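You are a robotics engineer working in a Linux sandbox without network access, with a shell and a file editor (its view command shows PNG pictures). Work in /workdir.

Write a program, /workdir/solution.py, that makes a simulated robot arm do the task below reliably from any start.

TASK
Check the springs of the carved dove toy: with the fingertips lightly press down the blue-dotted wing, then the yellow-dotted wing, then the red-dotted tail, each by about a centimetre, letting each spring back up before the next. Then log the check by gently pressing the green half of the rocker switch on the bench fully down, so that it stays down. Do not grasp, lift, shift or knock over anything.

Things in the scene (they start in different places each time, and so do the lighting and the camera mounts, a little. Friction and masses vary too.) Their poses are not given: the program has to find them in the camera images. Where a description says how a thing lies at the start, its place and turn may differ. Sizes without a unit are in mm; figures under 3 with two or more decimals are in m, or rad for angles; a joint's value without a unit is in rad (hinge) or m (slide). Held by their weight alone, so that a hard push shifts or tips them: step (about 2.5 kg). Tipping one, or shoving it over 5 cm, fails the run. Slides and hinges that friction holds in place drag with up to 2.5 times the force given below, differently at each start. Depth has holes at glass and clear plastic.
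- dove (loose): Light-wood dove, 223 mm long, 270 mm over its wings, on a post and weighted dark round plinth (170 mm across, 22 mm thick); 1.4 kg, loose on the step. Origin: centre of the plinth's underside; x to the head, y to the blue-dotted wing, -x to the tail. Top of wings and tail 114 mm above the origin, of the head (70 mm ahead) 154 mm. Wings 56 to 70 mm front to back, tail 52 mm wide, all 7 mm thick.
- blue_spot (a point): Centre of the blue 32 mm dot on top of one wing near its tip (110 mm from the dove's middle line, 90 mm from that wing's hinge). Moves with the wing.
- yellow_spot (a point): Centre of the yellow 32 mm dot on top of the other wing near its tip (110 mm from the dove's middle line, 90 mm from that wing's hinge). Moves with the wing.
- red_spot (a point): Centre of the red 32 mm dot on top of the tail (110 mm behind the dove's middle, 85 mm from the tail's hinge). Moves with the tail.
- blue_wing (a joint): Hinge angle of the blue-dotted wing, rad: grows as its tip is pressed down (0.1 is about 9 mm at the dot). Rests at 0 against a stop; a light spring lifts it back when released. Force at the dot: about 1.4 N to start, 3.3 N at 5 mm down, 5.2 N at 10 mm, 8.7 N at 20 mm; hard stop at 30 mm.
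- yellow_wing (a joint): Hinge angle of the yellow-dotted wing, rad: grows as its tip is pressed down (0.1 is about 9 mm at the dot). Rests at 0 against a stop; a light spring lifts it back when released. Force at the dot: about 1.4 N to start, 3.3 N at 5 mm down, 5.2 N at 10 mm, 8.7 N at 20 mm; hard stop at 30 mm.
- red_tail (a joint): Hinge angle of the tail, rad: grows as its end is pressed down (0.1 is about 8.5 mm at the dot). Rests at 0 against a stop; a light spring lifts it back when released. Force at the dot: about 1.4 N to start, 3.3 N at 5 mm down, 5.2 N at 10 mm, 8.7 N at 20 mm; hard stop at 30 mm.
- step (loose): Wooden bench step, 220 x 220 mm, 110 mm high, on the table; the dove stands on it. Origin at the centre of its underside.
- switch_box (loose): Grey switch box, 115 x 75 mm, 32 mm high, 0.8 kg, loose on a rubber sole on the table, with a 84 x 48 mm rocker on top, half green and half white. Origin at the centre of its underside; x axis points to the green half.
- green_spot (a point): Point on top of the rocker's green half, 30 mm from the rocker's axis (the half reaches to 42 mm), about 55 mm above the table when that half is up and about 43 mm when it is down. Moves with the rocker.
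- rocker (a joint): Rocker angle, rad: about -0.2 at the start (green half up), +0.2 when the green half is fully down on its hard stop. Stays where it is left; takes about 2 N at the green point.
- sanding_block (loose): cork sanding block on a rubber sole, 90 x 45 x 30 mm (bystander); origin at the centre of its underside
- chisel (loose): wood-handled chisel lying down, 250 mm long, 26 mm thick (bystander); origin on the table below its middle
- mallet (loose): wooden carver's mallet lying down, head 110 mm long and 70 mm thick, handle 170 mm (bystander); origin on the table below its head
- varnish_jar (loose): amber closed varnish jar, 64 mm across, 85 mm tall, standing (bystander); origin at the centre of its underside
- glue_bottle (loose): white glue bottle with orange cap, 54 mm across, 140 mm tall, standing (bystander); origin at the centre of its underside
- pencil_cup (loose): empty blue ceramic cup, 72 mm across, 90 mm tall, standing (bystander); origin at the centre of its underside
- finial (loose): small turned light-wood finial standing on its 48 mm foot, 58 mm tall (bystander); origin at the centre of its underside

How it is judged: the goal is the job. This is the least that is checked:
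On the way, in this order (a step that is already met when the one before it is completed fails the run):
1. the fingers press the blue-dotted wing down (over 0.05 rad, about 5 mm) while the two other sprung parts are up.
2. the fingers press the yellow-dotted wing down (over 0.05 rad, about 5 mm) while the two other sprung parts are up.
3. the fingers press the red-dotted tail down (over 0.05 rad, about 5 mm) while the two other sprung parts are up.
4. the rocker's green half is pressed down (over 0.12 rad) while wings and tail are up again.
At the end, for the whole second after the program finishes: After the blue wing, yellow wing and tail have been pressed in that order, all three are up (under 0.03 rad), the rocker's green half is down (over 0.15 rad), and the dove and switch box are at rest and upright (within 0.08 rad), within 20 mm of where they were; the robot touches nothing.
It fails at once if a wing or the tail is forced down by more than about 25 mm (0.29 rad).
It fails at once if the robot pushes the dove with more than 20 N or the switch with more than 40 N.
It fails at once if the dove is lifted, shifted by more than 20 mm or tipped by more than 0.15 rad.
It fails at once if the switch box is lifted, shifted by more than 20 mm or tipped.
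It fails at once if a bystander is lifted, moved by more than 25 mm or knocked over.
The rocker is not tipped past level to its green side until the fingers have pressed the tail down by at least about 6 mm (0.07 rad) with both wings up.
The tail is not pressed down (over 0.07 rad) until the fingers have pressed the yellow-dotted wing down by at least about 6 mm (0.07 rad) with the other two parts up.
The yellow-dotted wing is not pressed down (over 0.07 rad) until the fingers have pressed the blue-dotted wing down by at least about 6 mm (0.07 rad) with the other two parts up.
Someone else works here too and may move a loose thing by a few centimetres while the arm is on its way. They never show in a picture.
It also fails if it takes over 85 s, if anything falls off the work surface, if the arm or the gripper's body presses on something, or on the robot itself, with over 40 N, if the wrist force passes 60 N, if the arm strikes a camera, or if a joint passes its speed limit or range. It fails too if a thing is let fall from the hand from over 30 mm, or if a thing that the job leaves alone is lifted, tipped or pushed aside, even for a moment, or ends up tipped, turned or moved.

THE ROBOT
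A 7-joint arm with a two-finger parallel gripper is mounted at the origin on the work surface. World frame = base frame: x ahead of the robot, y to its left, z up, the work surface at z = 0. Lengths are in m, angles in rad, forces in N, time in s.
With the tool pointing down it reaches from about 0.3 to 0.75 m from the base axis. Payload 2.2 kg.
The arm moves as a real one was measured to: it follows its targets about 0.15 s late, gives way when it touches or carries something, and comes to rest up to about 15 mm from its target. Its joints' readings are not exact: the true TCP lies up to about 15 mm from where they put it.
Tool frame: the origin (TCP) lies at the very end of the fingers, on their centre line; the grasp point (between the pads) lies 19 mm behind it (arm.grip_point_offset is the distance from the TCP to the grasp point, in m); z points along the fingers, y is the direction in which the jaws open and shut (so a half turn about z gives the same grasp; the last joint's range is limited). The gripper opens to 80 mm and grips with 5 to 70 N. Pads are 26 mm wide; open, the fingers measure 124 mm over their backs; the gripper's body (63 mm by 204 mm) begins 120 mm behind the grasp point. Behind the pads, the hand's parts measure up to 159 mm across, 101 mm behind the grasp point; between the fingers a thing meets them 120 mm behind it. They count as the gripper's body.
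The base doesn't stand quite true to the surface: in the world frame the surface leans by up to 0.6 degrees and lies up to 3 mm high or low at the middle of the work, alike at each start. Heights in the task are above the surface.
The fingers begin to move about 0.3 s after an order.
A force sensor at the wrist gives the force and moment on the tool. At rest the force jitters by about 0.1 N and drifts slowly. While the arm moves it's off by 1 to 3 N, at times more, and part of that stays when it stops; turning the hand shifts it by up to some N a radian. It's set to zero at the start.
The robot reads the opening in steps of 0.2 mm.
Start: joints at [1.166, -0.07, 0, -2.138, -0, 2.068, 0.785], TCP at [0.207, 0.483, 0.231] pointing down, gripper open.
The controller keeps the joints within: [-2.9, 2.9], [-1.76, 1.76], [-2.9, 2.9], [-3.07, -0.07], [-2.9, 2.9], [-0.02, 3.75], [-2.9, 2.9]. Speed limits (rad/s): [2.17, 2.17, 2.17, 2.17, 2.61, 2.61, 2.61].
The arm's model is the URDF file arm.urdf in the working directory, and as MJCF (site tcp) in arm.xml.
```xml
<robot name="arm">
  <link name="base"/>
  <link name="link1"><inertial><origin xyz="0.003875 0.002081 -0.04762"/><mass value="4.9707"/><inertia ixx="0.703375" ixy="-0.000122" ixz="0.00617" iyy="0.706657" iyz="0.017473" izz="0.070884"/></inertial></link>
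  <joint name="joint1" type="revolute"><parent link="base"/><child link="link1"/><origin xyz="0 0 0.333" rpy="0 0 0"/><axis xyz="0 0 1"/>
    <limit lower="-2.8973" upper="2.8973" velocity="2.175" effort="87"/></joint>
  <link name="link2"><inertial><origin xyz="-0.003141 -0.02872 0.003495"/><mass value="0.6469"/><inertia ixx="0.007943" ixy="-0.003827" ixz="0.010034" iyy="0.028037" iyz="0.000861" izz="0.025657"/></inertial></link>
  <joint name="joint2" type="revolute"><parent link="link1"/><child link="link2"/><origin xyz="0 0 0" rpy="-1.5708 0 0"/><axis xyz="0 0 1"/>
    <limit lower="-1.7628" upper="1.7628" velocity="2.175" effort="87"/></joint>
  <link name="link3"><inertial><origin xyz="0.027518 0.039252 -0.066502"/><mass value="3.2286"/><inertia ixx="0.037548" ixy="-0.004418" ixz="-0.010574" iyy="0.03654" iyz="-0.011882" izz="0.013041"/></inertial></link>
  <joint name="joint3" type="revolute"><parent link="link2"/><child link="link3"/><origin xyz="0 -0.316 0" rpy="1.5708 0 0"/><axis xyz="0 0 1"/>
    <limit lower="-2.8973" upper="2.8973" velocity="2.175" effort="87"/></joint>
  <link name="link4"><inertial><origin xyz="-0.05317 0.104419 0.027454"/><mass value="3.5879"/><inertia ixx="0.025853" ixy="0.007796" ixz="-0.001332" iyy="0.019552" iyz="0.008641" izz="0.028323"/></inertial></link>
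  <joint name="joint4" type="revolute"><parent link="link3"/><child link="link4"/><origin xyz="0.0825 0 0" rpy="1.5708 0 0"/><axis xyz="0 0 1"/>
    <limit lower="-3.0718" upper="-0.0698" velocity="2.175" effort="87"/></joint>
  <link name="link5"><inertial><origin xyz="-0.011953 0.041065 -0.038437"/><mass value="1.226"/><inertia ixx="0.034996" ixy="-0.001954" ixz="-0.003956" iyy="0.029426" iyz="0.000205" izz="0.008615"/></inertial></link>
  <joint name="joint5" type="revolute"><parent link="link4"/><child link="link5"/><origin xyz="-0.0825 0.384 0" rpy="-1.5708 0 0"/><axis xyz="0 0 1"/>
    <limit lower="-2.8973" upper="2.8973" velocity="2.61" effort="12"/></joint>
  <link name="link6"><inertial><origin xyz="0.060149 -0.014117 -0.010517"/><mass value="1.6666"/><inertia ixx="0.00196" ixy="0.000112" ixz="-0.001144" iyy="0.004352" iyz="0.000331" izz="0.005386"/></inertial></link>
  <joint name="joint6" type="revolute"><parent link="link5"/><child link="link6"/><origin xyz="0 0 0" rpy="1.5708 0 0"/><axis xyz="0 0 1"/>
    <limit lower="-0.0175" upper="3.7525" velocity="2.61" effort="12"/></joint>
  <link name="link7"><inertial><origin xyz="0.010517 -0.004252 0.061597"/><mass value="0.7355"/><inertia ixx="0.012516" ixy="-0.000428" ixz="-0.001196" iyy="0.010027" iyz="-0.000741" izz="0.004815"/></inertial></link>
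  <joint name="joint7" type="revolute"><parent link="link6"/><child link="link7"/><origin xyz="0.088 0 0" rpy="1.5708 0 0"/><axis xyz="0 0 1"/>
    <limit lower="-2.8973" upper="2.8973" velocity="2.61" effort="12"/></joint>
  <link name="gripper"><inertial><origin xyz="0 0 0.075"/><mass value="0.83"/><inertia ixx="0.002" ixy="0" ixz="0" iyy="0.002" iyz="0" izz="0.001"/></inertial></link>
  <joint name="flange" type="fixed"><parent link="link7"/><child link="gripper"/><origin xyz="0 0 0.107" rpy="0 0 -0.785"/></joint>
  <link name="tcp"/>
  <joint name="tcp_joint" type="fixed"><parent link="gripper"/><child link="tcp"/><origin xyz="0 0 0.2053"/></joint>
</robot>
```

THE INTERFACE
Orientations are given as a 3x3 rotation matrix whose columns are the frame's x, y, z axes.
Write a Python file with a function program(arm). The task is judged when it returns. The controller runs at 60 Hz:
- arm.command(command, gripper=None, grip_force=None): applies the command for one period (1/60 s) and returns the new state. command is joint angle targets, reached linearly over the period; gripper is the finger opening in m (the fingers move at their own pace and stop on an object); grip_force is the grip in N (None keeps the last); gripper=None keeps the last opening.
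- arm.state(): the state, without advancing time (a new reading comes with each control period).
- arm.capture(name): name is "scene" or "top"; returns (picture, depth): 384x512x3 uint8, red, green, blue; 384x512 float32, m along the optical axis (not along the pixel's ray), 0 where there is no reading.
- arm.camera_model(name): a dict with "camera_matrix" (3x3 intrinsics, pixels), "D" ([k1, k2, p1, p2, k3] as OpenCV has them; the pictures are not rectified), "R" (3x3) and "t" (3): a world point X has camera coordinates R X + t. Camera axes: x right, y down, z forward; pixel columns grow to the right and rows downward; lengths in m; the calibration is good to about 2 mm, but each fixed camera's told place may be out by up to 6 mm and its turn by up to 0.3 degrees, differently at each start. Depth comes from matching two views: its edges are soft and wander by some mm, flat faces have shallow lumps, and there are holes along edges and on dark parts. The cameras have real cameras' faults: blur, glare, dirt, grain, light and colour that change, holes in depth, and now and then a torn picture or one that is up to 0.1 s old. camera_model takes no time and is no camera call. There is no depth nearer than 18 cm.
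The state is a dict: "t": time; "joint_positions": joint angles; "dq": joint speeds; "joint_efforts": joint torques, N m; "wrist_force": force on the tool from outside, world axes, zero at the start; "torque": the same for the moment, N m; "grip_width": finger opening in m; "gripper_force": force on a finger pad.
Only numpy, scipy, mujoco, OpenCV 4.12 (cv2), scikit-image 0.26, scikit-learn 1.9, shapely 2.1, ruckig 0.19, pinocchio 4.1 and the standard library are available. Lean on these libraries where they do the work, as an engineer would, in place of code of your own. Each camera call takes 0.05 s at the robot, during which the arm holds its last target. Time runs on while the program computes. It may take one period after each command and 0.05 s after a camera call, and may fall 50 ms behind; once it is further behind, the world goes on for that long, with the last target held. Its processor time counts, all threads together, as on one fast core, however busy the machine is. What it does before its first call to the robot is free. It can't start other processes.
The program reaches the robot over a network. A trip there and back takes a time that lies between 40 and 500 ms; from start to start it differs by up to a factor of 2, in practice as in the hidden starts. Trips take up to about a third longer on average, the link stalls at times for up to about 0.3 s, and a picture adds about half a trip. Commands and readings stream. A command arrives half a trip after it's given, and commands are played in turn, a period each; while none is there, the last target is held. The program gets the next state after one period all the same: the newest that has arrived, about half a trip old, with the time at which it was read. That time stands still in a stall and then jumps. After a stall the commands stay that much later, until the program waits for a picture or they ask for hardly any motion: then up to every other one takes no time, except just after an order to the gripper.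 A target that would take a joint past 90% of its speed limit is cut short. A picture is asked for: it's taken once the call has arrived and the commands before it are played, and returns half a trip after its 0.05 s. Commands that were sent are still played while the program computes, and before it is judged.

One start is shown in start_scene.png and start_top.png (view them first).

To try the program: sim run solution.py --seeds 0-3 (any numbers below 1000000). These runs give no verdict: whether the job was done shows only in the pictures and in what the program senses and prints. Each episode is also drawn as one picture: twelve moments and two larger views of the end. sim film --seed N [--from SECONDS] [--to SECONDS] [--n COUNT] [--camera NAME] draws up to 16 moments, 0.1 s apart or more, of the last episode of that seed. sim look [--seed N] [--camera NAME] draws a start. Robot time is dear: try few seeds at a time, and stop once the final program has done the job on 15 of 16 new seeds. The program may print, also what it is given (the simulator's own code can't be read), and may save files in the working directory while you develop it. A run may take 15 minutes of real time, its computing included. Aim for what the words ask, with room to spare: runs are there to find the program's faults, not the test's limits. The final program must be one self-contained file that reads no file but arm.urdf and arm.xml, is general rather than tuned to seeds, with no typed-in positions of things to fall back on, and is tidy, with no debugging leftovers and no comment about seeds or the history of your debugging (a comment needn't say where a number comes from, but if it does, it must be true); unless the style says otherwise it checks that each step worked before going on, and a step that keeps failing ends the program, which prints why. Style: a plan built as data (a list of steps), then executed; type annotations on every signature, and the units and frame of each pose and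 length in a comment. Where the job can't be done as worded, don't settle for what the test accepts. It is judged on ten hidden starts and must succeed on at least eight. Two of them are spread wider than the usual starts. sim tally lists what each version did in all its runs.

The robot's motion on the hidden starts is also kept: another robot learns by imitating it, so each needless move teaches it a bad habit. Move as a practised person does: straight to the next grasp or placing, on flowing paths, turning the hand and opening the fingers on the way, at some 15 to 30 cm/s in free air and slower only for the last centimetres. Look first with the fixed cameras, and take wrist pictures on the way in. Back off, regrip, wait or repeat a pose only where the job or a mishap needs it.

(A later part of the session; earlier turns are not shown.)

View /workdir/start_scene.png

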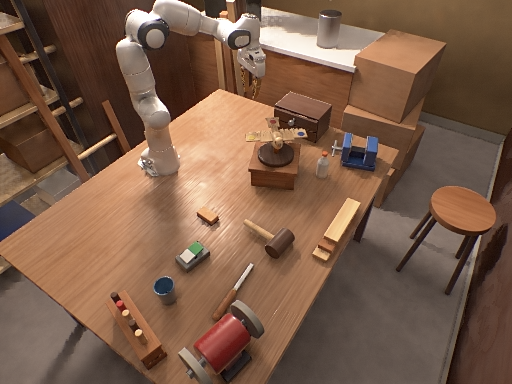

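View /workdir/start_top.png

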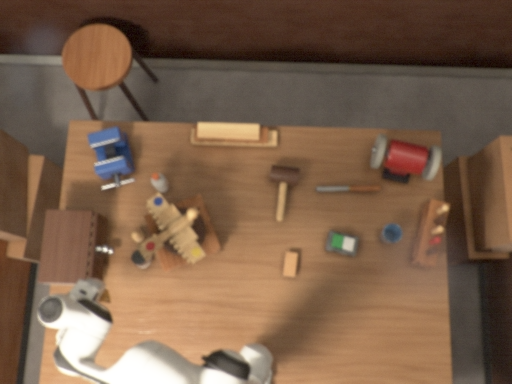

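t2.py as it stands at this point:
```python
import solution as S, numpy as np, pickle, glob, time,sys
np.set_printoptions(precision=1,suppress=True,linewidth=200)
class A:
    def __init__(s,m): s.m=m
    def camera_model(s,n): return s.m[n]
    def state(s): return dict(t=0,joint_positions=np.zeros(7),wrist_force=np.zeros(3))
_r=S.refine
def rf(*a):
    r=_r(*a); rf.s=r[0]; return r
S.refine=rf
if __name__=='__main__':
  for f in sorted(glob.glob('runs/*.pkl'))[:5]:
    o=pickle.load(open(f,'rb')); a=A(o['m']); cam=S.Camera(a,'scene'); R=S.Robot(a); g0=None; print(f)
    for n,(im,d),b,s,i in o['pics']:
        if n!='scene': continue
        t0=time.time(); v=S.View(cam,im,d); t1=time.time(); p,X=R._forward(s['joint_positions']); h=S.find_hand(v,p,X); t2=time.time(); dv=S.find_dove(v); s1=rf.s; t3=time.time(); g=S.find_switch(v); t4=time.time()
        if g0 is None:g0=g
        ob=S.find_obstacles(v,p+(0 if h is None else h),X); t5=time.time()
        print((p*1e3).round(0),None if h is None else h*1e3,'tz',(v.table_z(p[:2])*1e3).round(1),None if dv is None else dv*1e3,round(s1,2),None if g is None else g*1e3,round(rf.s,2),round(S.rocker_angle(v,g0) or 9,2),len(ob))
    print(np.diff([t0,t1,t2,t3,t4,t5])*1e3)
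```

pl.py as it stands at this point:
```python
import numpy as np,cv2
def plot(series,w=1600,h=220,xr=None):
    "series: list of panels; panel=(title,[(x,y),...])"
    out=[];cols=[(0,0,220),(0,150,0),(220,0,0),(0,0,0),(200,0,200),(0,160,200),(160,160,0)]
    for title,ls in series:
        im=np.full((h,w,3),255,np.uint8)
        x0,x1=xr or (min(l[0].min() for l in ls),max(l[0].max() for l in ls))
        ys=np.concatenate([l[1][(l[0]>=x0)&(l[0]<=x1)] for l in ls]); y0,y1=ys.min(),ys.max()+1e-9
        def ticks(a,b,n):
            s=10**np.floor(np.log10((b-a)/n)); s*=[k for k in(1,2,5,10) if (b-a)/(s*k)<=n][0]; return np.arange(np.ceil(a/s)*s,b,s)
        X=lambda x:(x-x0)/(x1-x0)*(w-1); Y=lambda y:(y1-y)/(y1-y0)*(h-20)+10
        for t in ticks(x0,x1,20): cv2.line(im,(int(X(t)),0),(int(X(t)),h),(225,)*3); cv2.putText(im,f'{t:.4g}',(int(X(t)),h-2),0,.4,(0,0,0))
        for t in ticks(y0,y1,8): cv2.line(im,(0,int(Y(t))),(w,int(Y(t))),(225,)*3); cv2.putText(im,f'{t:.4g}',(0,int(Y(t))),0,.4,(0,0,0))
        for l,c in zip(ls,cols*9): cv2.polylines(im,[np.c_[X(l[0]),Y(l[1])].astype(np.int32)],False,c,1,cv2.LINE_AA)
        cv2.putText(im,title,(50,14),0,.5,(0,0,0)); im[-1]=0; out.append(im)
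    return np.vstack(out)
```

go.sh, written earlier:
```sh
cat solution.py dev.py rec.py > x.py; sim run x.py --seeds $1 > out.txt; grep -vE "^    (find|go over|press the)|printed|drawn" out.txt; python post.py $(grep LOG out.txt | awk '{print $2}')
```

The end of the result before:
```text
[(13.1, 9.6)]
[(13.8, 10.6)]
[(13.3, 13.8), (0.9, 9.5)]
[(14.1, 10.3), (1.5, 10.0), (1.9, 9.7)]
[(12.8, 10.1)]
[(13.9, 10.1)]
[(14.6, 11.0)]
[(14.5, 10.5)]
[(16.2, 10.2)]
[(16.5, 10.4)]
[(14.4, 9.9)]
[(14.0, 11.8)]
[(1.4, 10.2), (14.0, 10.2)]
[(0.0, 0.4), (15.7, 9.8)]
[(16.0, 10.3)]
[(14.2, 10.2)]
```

```bash
cd /workdir; sed -n 1,85p solution.py; sim run solution.py --seeds 200-207 | tee f1.txt | grep -vE "^    (find|go over|press the)|printed|drawn"
```

```text
"""Press the dove's blue wing, yellow wing and tail, then the green half of the rocker switch.

The fixed cameras find the dove (by its outline in depth) and the switch (by its colours).
Over each of them the scene camera sees the thing and the hand in one picture, which cancels
the errors of the camera's mount and of the joint readings. The presses go by touch.

Lengths are in m, angles in rad, forces in N and times in s. Frames:
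  world   the base frame, with the TCP where the joint readings put it
  seen    the base frame as a camera gives it; the scene camera unless a View is at hand
  tool    origin at the fingertips, z along the fingers, y the way the jaws open
  dove    origin under the dove's middle, x to the head, y to the blue-dotted wing
  switch  origin under the rocker's axis, x to the green half
A thing's pose is (x, y, yaw) in the seen frame. A height is measured from the table's surface.
"""
from __future__ import annotations

from contextlib import suppress
from dataclasses import dataclass
from itertools import product
from typing import Any, Callable

import cv2
import mujoco
import numpy as np
import ruckig
import shapely
from scipy import ndimage
from scipy.optimize import least_squares, minimize
from scipy.spatial.transform import Rotation

Array = np.ndarray
UP = np.array([0.0, 0.0, 1.0])

# The things.
WING_HEIGHT = 0.224        # m, top of the wings and tail, the step included
HEAD_HEIGHT = 0.264        # m, top of the dove's head, the step included
DOVE_RADIUS = 0.155        # m, from the dove's middle to its farthest corner
DOT_DISTANCE = 0.110       # m, from the dove's middle to each dot
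SPRING_PRELOAD = 1.4       # N at a dot
SPRING_RATE = 380.0        # N/m at a dot
ROCKER_HEIGHT = 0.049      # m, top of the rocker over its axis
ROCKER_SWING = 0.2         # rad, to either side of level; positive is green down

# Seeing.
WORK_CENTRE = np.array([0.5, 0.0])  # m, seen: the middle of the area that is searched
WORK_HALF = np.array([0.35, 0.6])   # m, half of that area's size
MIN_DOVE_MATCH = 0.75      # of the part in view; a perfect match is 1
MIN_SWITCH_MATCH = 0.7     # a perfect match is 1
SAME_PLACE = 0.008         # m, two sightings this close agree
MIN_OBSTACLE_HEIGHT = 0.075  # m, lower things pass under the taper of the fingers

# Moving.
PERIOD = 1 / 60            # s
TRAVEL_LIMITS = (0.26, 0.6, 3.5)  # m/s, m/s^2, m/s^3 along a path in free air
TURN_SPEED = 0.8           # rad/s, mean turning speed of the hand at most
CREEP_SPEED = 0.028        # m/s, down onto a part
RELEASE_SPEED = 0.05       # m/s, up off a part
BLEND = 0.10               # m, horizontal length of a path's rounded corners
UPRIGHT_REACH = 0.68       # m from the base axis; beyond it the fingers lean outward
WRIST_LENGTH = 0.31        # m, from the TCP to the wrist
ENOUGH_ROOM = 0.03         # m around the hand; with less it is turned
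AMPLE_ROOM = 0.04          # m around the hand, sought when it is turned
GRIP_FORCE = 15.0          # N, holds the fingers shut
BUMP_FORCE = 12.0          # N, in free air a rise by this much is a collision

# Pressing.
CREEP_GAP = 0.014          # m above a part, where creeping begins
SPRING_LEAD, ROCKER_LEAD = 0.013, 0.017    # m, how far the target may get ahead of the TCP
SPRING_FLOOR, ROCKER_FLOOR = 0.020, 0.026  # m below the part's top: the fingers have missed it
SPRING_TRAVEL = 0.008      # m pressed when the target stops; the lagging arm adds about 3 mm
SPRING_MIN_FORCE = 3.6     # N, a real press of that depth takes more
SPRING_MAX_FORCE = 8.5     # N, a spring pressed that deep takes less
ROCKER_STOP_FORCE = 9.5    # N, above the rocker's drag: it is on its stop
ROCKER_GIVE = (0.008, 0.021)  # m, least and most that a full swing gives under the fingers
ROCKER_DOWN = 0.08         # rad, least seen angle that counts as down
EDGE_SHIFT = 0.007         # m, aim this much farther out when the fingertips' edge points at a hinge
ATTEMPTS = 3


class StepFailed(Exception):
    """A step did not do what it should; the message says why."""


def heading(yaw: float) -> Array:
    """Axes (columns) of a level frame turned by yaw, rad, about the vertical."""
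seed 200: ran (21.44 s, 0.08 s of it while the program computed)
  peaks (forces smoothed over 0.04 s; joint_speed as a share of its limit): {'wrist_N': 13.9, 'joint_speed': 0.33}
      pressed 11.1 mm with 6.0 N, and it came back up
      pressed 11.4 mm with 5.6 N, and it came back up
      pressed 11.0 mm with 5.8 N, and it came back up
      the rocker gave 15.2 mm to its stop; it stays at +0.18 rad
    done
seed 201: ran (22.31 s, 0.07 s of it while the program computed)
  peaks (forces smoothed over 0.04 s; joint_speed as a share of its limit): {'wrist_N': 12.71, 'joint_speed': 0.41}
      pressed 11.4 mm with 5.6 N, and it came back up
      pressed 12.2 mm with 5.6 N, and it came back up
      pressed 11.7 mm with 6.1 N, and it came back up
      the rocker gave 12.7 mm to its stop; it stays at +0.30 rad
    done
seed 202: ran (22.16 s, 0.06 s of it while the program computed)
  peaks (forces smoothed over 0.04 s; joint_speed as a share of its limit): {'wrist_N': 14.09, 'joint_speed': 0.4}
      pressed 12.2 mm with 5.3 N, and it came back up
      pressed 10.9 mm with 6.2 N, and it came back up
      pressed 10.9 mm with 6.6 N, and it came back up
      the rocker gave 12.6 mm to its stop; it stays at +0.18 rad
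    done
seed 203: ran (23.11 s, 0.06 s of it while the program computed)
  peaks (forces smoothed over 0.04 s; joint_speed as a share of its limit): {'wrist_N': 13.78, 'joint_speed': 0.31}
      pressed 11.0 mm with 5.9 N, and it came back up
      pressed 11.5 mm with 5.3 N, and it came back up
      pressed 11.1 mm with 5.9 N, and it came back up
      the rocker gave 14.3 mm to its stop; it stays at +0.18 rad
    done
seed 204: ran (22.17 s, 0.07 s of it while the program computed)
  peaks (forces smoothed over 0.04 s; joint_speed as a share of its limit): {'wrist_N': 12.92, 'joint_speed': 0.26}
      pressed 12.1 mm with 5.4 N, and it came back up
      pressed 11.0 mm with 6.4 N, and it came back up
      pressed 10.8 mm with 6.7 N, and it came back up
      the rocker gave 16.7 mm to its stop; it stays at +0.20 rad
    done
seed 205: ran (21.4 s, 0.07 s of it while the program computed)
  peaks (forces smoothed over 0.04 s; joint_speed as a share of its limit): {'wrist_N': 12.29, 'joint_speed': 0.32}
      pressed 11.0 mm with 5.3 N, and it came back up
      pressed 11.1 mm with 5.3 N, and it came back up
      pressed 15.0 mm with 5.3 N, and it came back up
      the rocker gave 13.9 mm to its stop; it stays at +0.16 rad
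    done
seed 206: ran (21.37 s, 0.07 s of it while the program computed)
  peaks (forces smoothed over 0.04 s; joint_speed as a share of its limit): {'wrist_N': 12.08, 'joint_speed': 0.42}
      pressed 11.4 mm with 5.5 N, and it came back up
      pressed 10.6 mm with 6.9 N, and it came back up
      pressed 10.8 mm with 6.0 N, and it came back up
      the rocker gave 11.1 mm to its stop; it stays at +0.22 rad
    done
seed 207: ran (22.98 s, 0.07 s of it while the program computed)
  peaks (forces smoothed over 0.04 s; joint_speed as a share of its limit): {'wrist_N': 12.53, 'joint_speed': 0.41}
      pressed 11.2 mm with 6.4 N, and it came back up
      pressed 12.2 mm with 5.4 N, and it came back up
      pressed 11.3 mm with 5.5 N, and it came back up
      the rocker gave 13.4 mm to its stop; it stays at +0.20 rad
    done
8 run
```

```bash
cd /workdir; sim run solution.py --seeds 208-215 | tee f2.txt | grep -vE "^    (find|go over|press the)|printed|drawn"; sim tally | tail -3; python - <<'E'
import cv2,glob,numpy as np
ims=[]
for s in range(200,216):
    im=cv2.imread(sorted(glob.glob(f'pics/film_*_{s}.png'))[-1]); c=im[675+110:675+350,600+150:600+400].copy()
    c=cv2.resize(c,None,fx=1.9,fy=1.9,interpolation=cv2.INTER_CUBIC); cv2.putText(c,str(s),(5,20),0,.7,(0,255,255),2); ims.append(c)
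cv2.imwrite('d.png',np.vstack([np.hstack(ims[i:i+4]) for i in range(0,16,4)]))
E
```

View /workdir/d.png

```text
seed 208: ran (22.88 s, 0.07 s of it while the program computed)
  peaks (forces smoothed over 0.04 s; joint_speed as a share of its limit): {'wrist_N': 13.45, 'joint_speed': 0.33}
      pressed 11.2 mm with 5.9 N, and it came back up
      pressed 11.2 mm with 6.5 N, and it came back up
      pressed 11.6 mm with 6.6 N, and it came back up
      the rocker gave 14.7 mm to its stop; it stays at +0.20 rad
    done
seed 209: ran (21.87 s, 0.07 s of it while the program computed)
  peaks (forces smoothed over 0.04 s; joint_speed as a share of its limit): {'wrist_N': 11.93, 'joint_speed': 0.41}
      pressed 11.6 mm with 5.9 N, and it came back up
      pressed 11.5 mm with 5.7 N, and it came back up
      pressed 11.2 mm with 5.8 N, and it came back up
      the rocker gave 14.5 mm to its stop; it stays at +0.18 rad
    done
seed 210: ran (22.02 s, 0.07 s of it while the program computed)
  peaks (forces smoothed over 0.04 s; joint_speed as a share of its limit): {'wrist_N': 10.85, 'joint_speed': 0.28}
      pressed 11.0 mm with 5.5 N, and it came back up
      pressed 11.3 mm with 5.5 N, and it came back up
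      pressed 11.3 mm with 5.6 N, and it came back up
      the rocker gave 11.2 mm to its stop; it stays at +0.18 rad
    done
seed 211: ran (22.54 s, 0.07 s of it while the program computed)
  peaks (forces smoothed over 0.04 s; joint_speed as a share of its limit): {'wrist_N': 13.83, 'joint_speed': 0.37}
      pressed 11.1 mm with 5.9 N, and it came back up
      pressed 11.2 mm with 5.8 N, and it came back up
      pressed 12.1 mm with 5.5 N, and it came back up
      the rocker gave 15.1 mm to its stop; it stays at +0.18 rad
    done
seed 212: ran (21.72 s, 0.07 s of it while the program computed)
  peaks (forces smoothed over 0.04 s; joint_speed as a share of its limit): {'wrist_N': 14.4, 'joint_speed': 0.45}
      pressed 11.5 mm with 5.5 N, and it came back up
      pressed 11.9 mm with 5.9 N, and it came back up
      pressed 11.5 mm with 5.8 N, and it came back up
      the rocker gave 14.6 mm to its stop; it stays at +0.18 rad
    done
seed 213: ran (22.29 s, 0.07 s of it while the program computed)
  peaks (forces smoothed over 0.04 s; joint_speed as a share of its limit): {'wrist_N': 14.46, 'joint_speed': 0.44}
      pressed 10.8 mm with 6.1 N, and it came back up
      pressed 13.6 mm with 5.2 N, and it came back up
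      pressed 10.5 mm with 6.5 N, and it came back up
      the rocker gave 15.2 mm to its stop; it stays at +0.16 rad
    done
seed 214: ran (22.82 s, 0.06 s of it while the program computed)
  peaks (forces smoothed over 0.04 s; joint_speed as a share of its limit): {'wrist_N': 12.51, 'joint_speed': 0.34}
      pressed 11.3 mm with 5.5 N, and it came back up
      pressed 11.8 mm with 6.2 N, and it came back up
      pressed 10.8 mm with 6.3 N, and it came back up
      the rocker gave 14.8 mm to its stop; it stays at +0.20 rad
    done
seed 215: ran (23.92 s, 0.07 s of it while the program computed)
  peaks (forces smoothed over 0.04 s; joint_speed as a share of its limit): {'wrist_N': 12.37, 'joint_speed': 0.35}
      pressed 11.3 mm with 5.9 N, and it came back up
      pressed 33.7 mm with 5.9 N, and it came back up
      attempt 1 failed: the fingers met no spring there
      pressed 11.4 mm with 5.8 N, and it came back up
      the rocker gave 15.3 mm to its stop; it stays at +0.20 rad
    done
8 run
version 9, solution.py: 16 runs, on seeds 100-115; peak wrist force 15 N, highest fall 0 mm, largest shift of a thing to be left alone 0 mm
version 10, x.py: 1 runs, on seeds 110; peak wrist force 13 N, highest fall 0 mm, largest shift of a thing to be left alone 0 mm
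version 11, solution.py as it stands: 16 runs, on seeds 200-215; peak wrist force 14 N, highest fall 0 mm, largest shift of a thing to be left alone 0 mm
```

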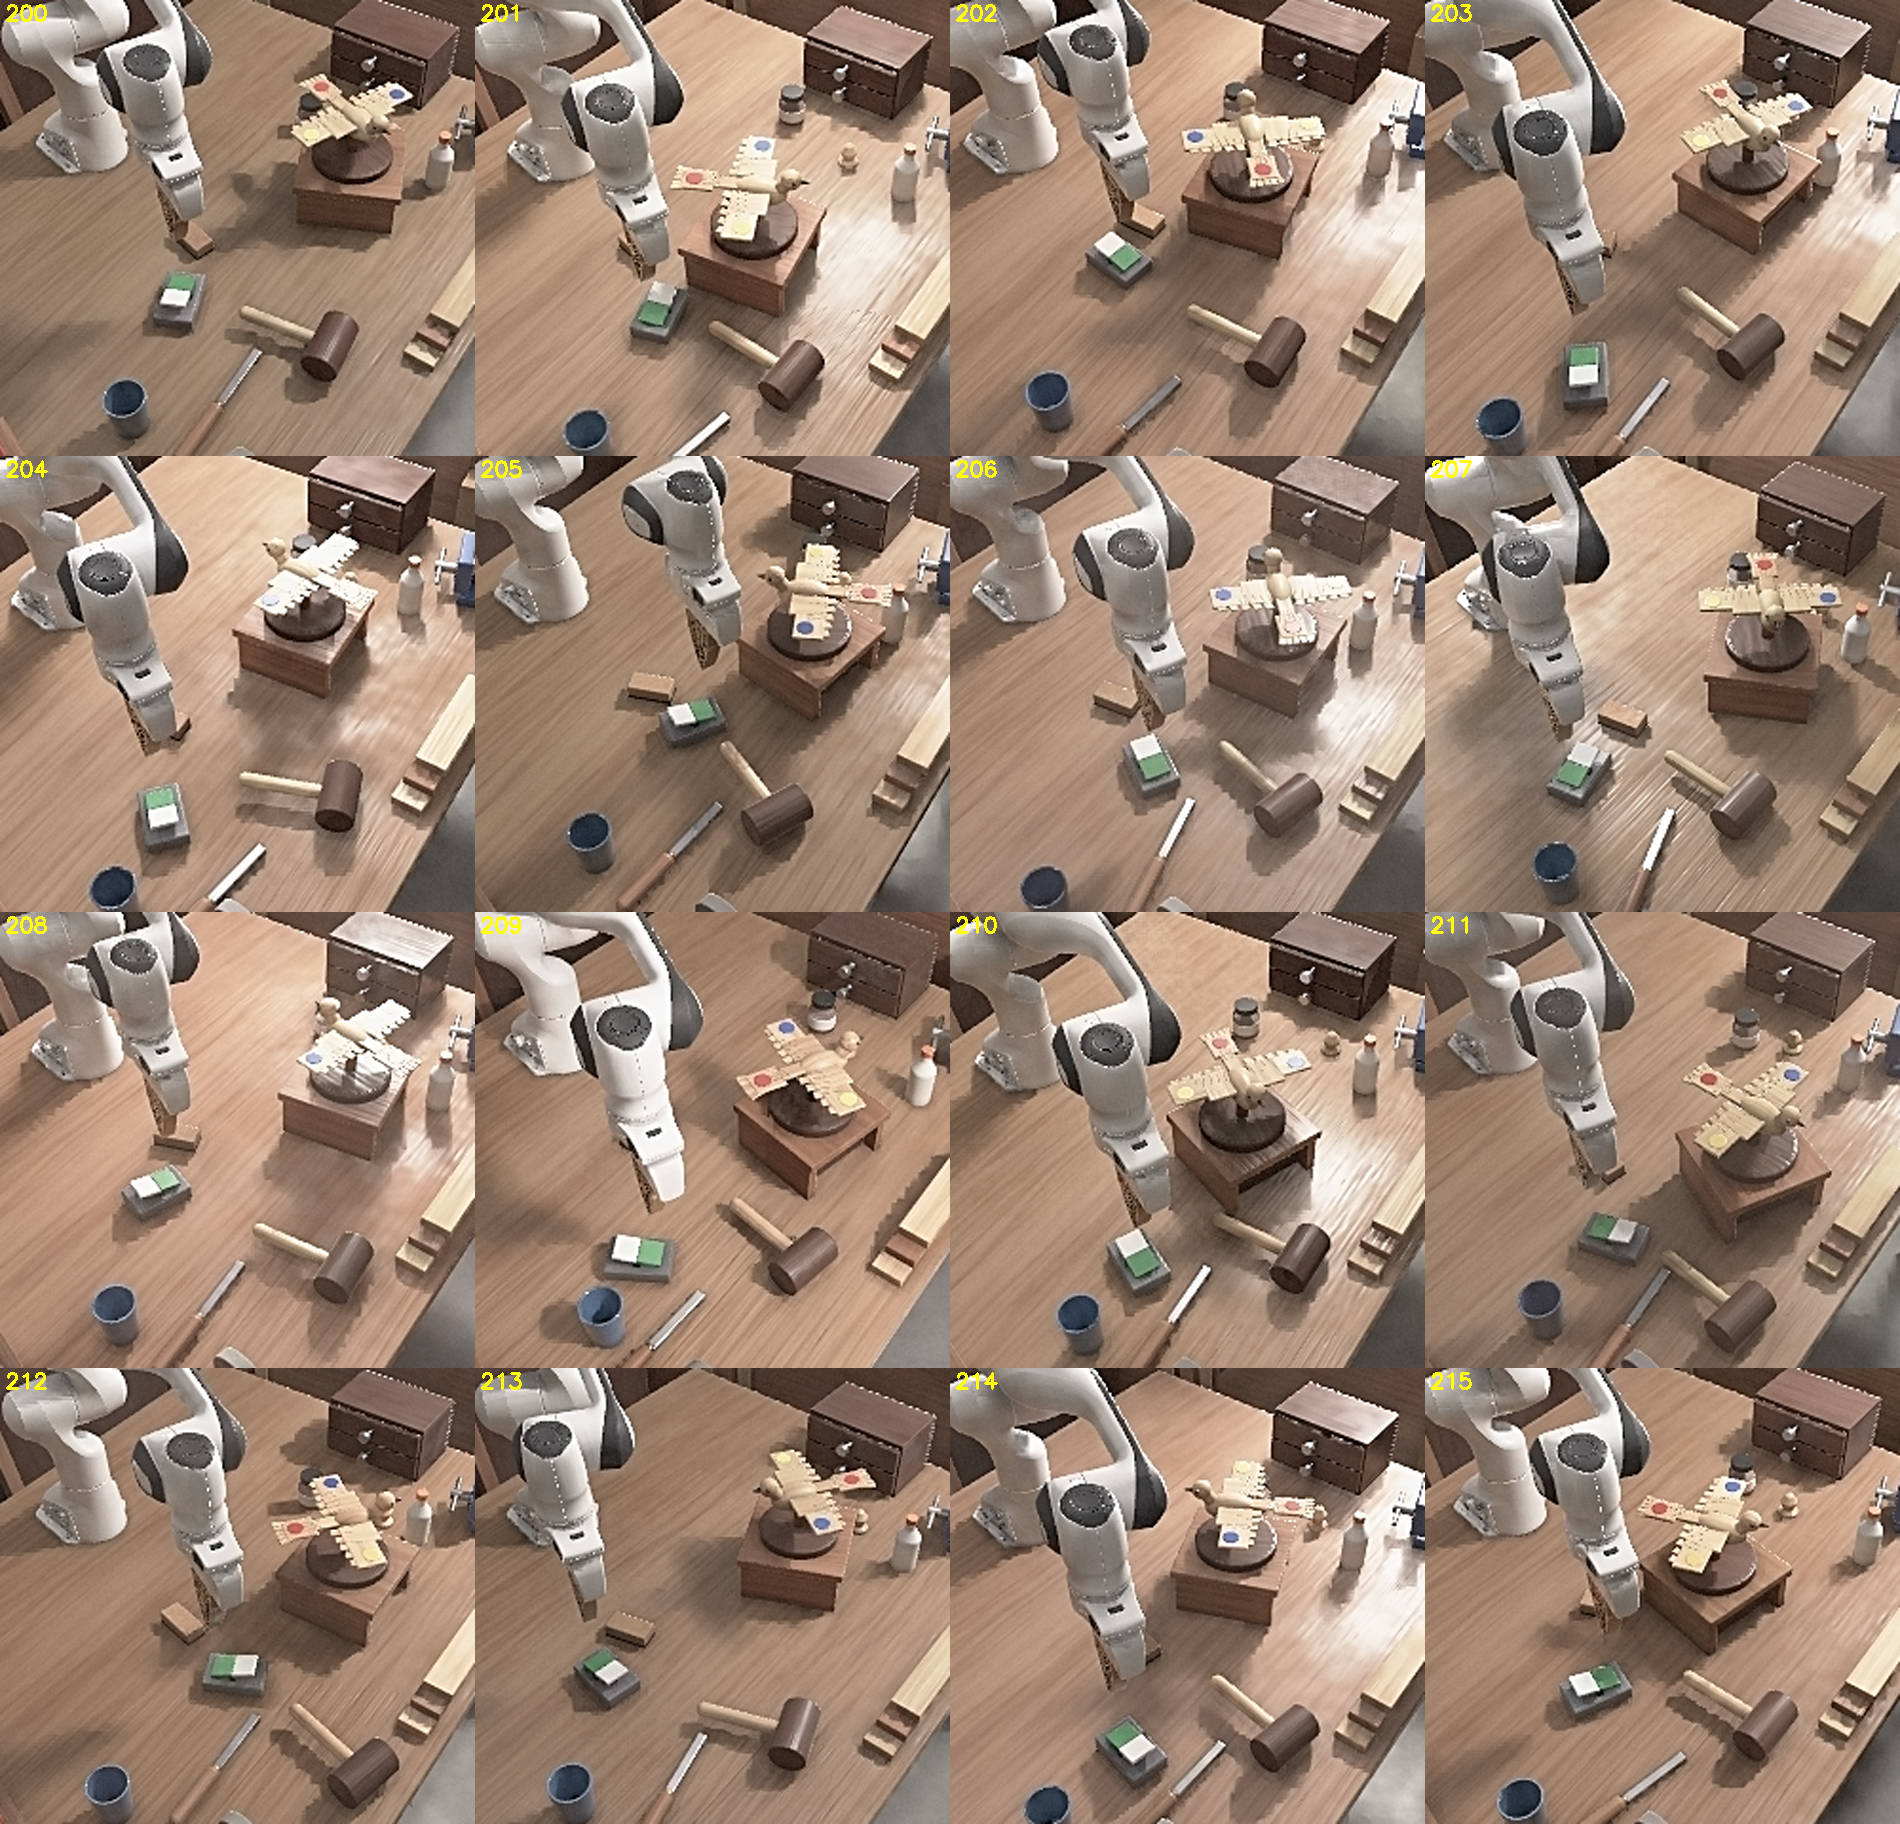

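```bash
cd /workdir; bash go.sh 215; cat > a6.py <<'E'
from t2 import *
from pl import plot
import cv2
o=pickle.load(open(sorted(glob.glob('runs/*.pkl'))[-1],'rb')); R=S.Robot(A(o['m'])); L=o['log']; t=np.array([s['t'] for _,s in L])
z=np.array([R._forward(s['joint_positions'])[0][2] for _,s in L]); c=np.array([R._forward(q)[0][2] for q,_ in L]); F=np.array([s['wrist_force'][2] for _,s in L])
cv2.imwrite('d.png',plot([('z',[(t,c),(t,z)]),('F',[(t,F)]),('dt',[(t[1:],np.diff(t))])],h=350,xr=(3.5,15)))
E
python a6.py
```

View /workdir/d.png

```text
seed 215: ran (21.2 s, 0.12 s of it while the program computed)
  peaks (forces smoothed over 0.04 s; joint_speed as a share of its limit): {'wrist_N': 13.41, 'joint_speed': 0.35}
        [look t=3.0 dove at [0.542 0.047 0.293] moved [ 2. -0.  2.] offset [ 1.9  7.4 -0.9] yaw 1.17 tilt 0.0 0.37s]
        [creep t=4.0-5.3 xy err [ 0.9  0.1 -8.4] touch-expected -0.4 zero -0.1]
      pressed 11.3 mm with 5.7 N, and it came back up
        [creep t=7.6-8.8 xy err [ 0.9  1.  -7.1] touch-expected 0.9 zero -0.1]
      pressed 11.2 mm with 5.8 N, and it came back up
        [creep t=10.9-12.2 xy err [ 0.1 -0.7 -8.7] touch-expected -0.7 zero -0.0]
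      pressed 11.4 mm with 6.1 N, and it came back up
        [look t=15.1 switch at [ 0.501 -0.265  1.105] moved [0. 0. 6.] offset [ 1.8  9.8 -0.1] yaw 1.17 tilt 0.0 0.36s]
        [creep t=16.4-18.0 xy err [ -0.6   2.1 -15. ] ]
      the rocker gave 14.9 mm to its stop; it stays at +0.20 rad
    done
    LOG runs/r1799215579066813148.pkl
1 run
13148 t3 d[ 2. -0.  2.] s[-0.  0.] | t15 d[1. 1. 4.] s[0. 0.] | t20 d[ -0.   1. -11.] s[0. 1.] stall 0.22
```

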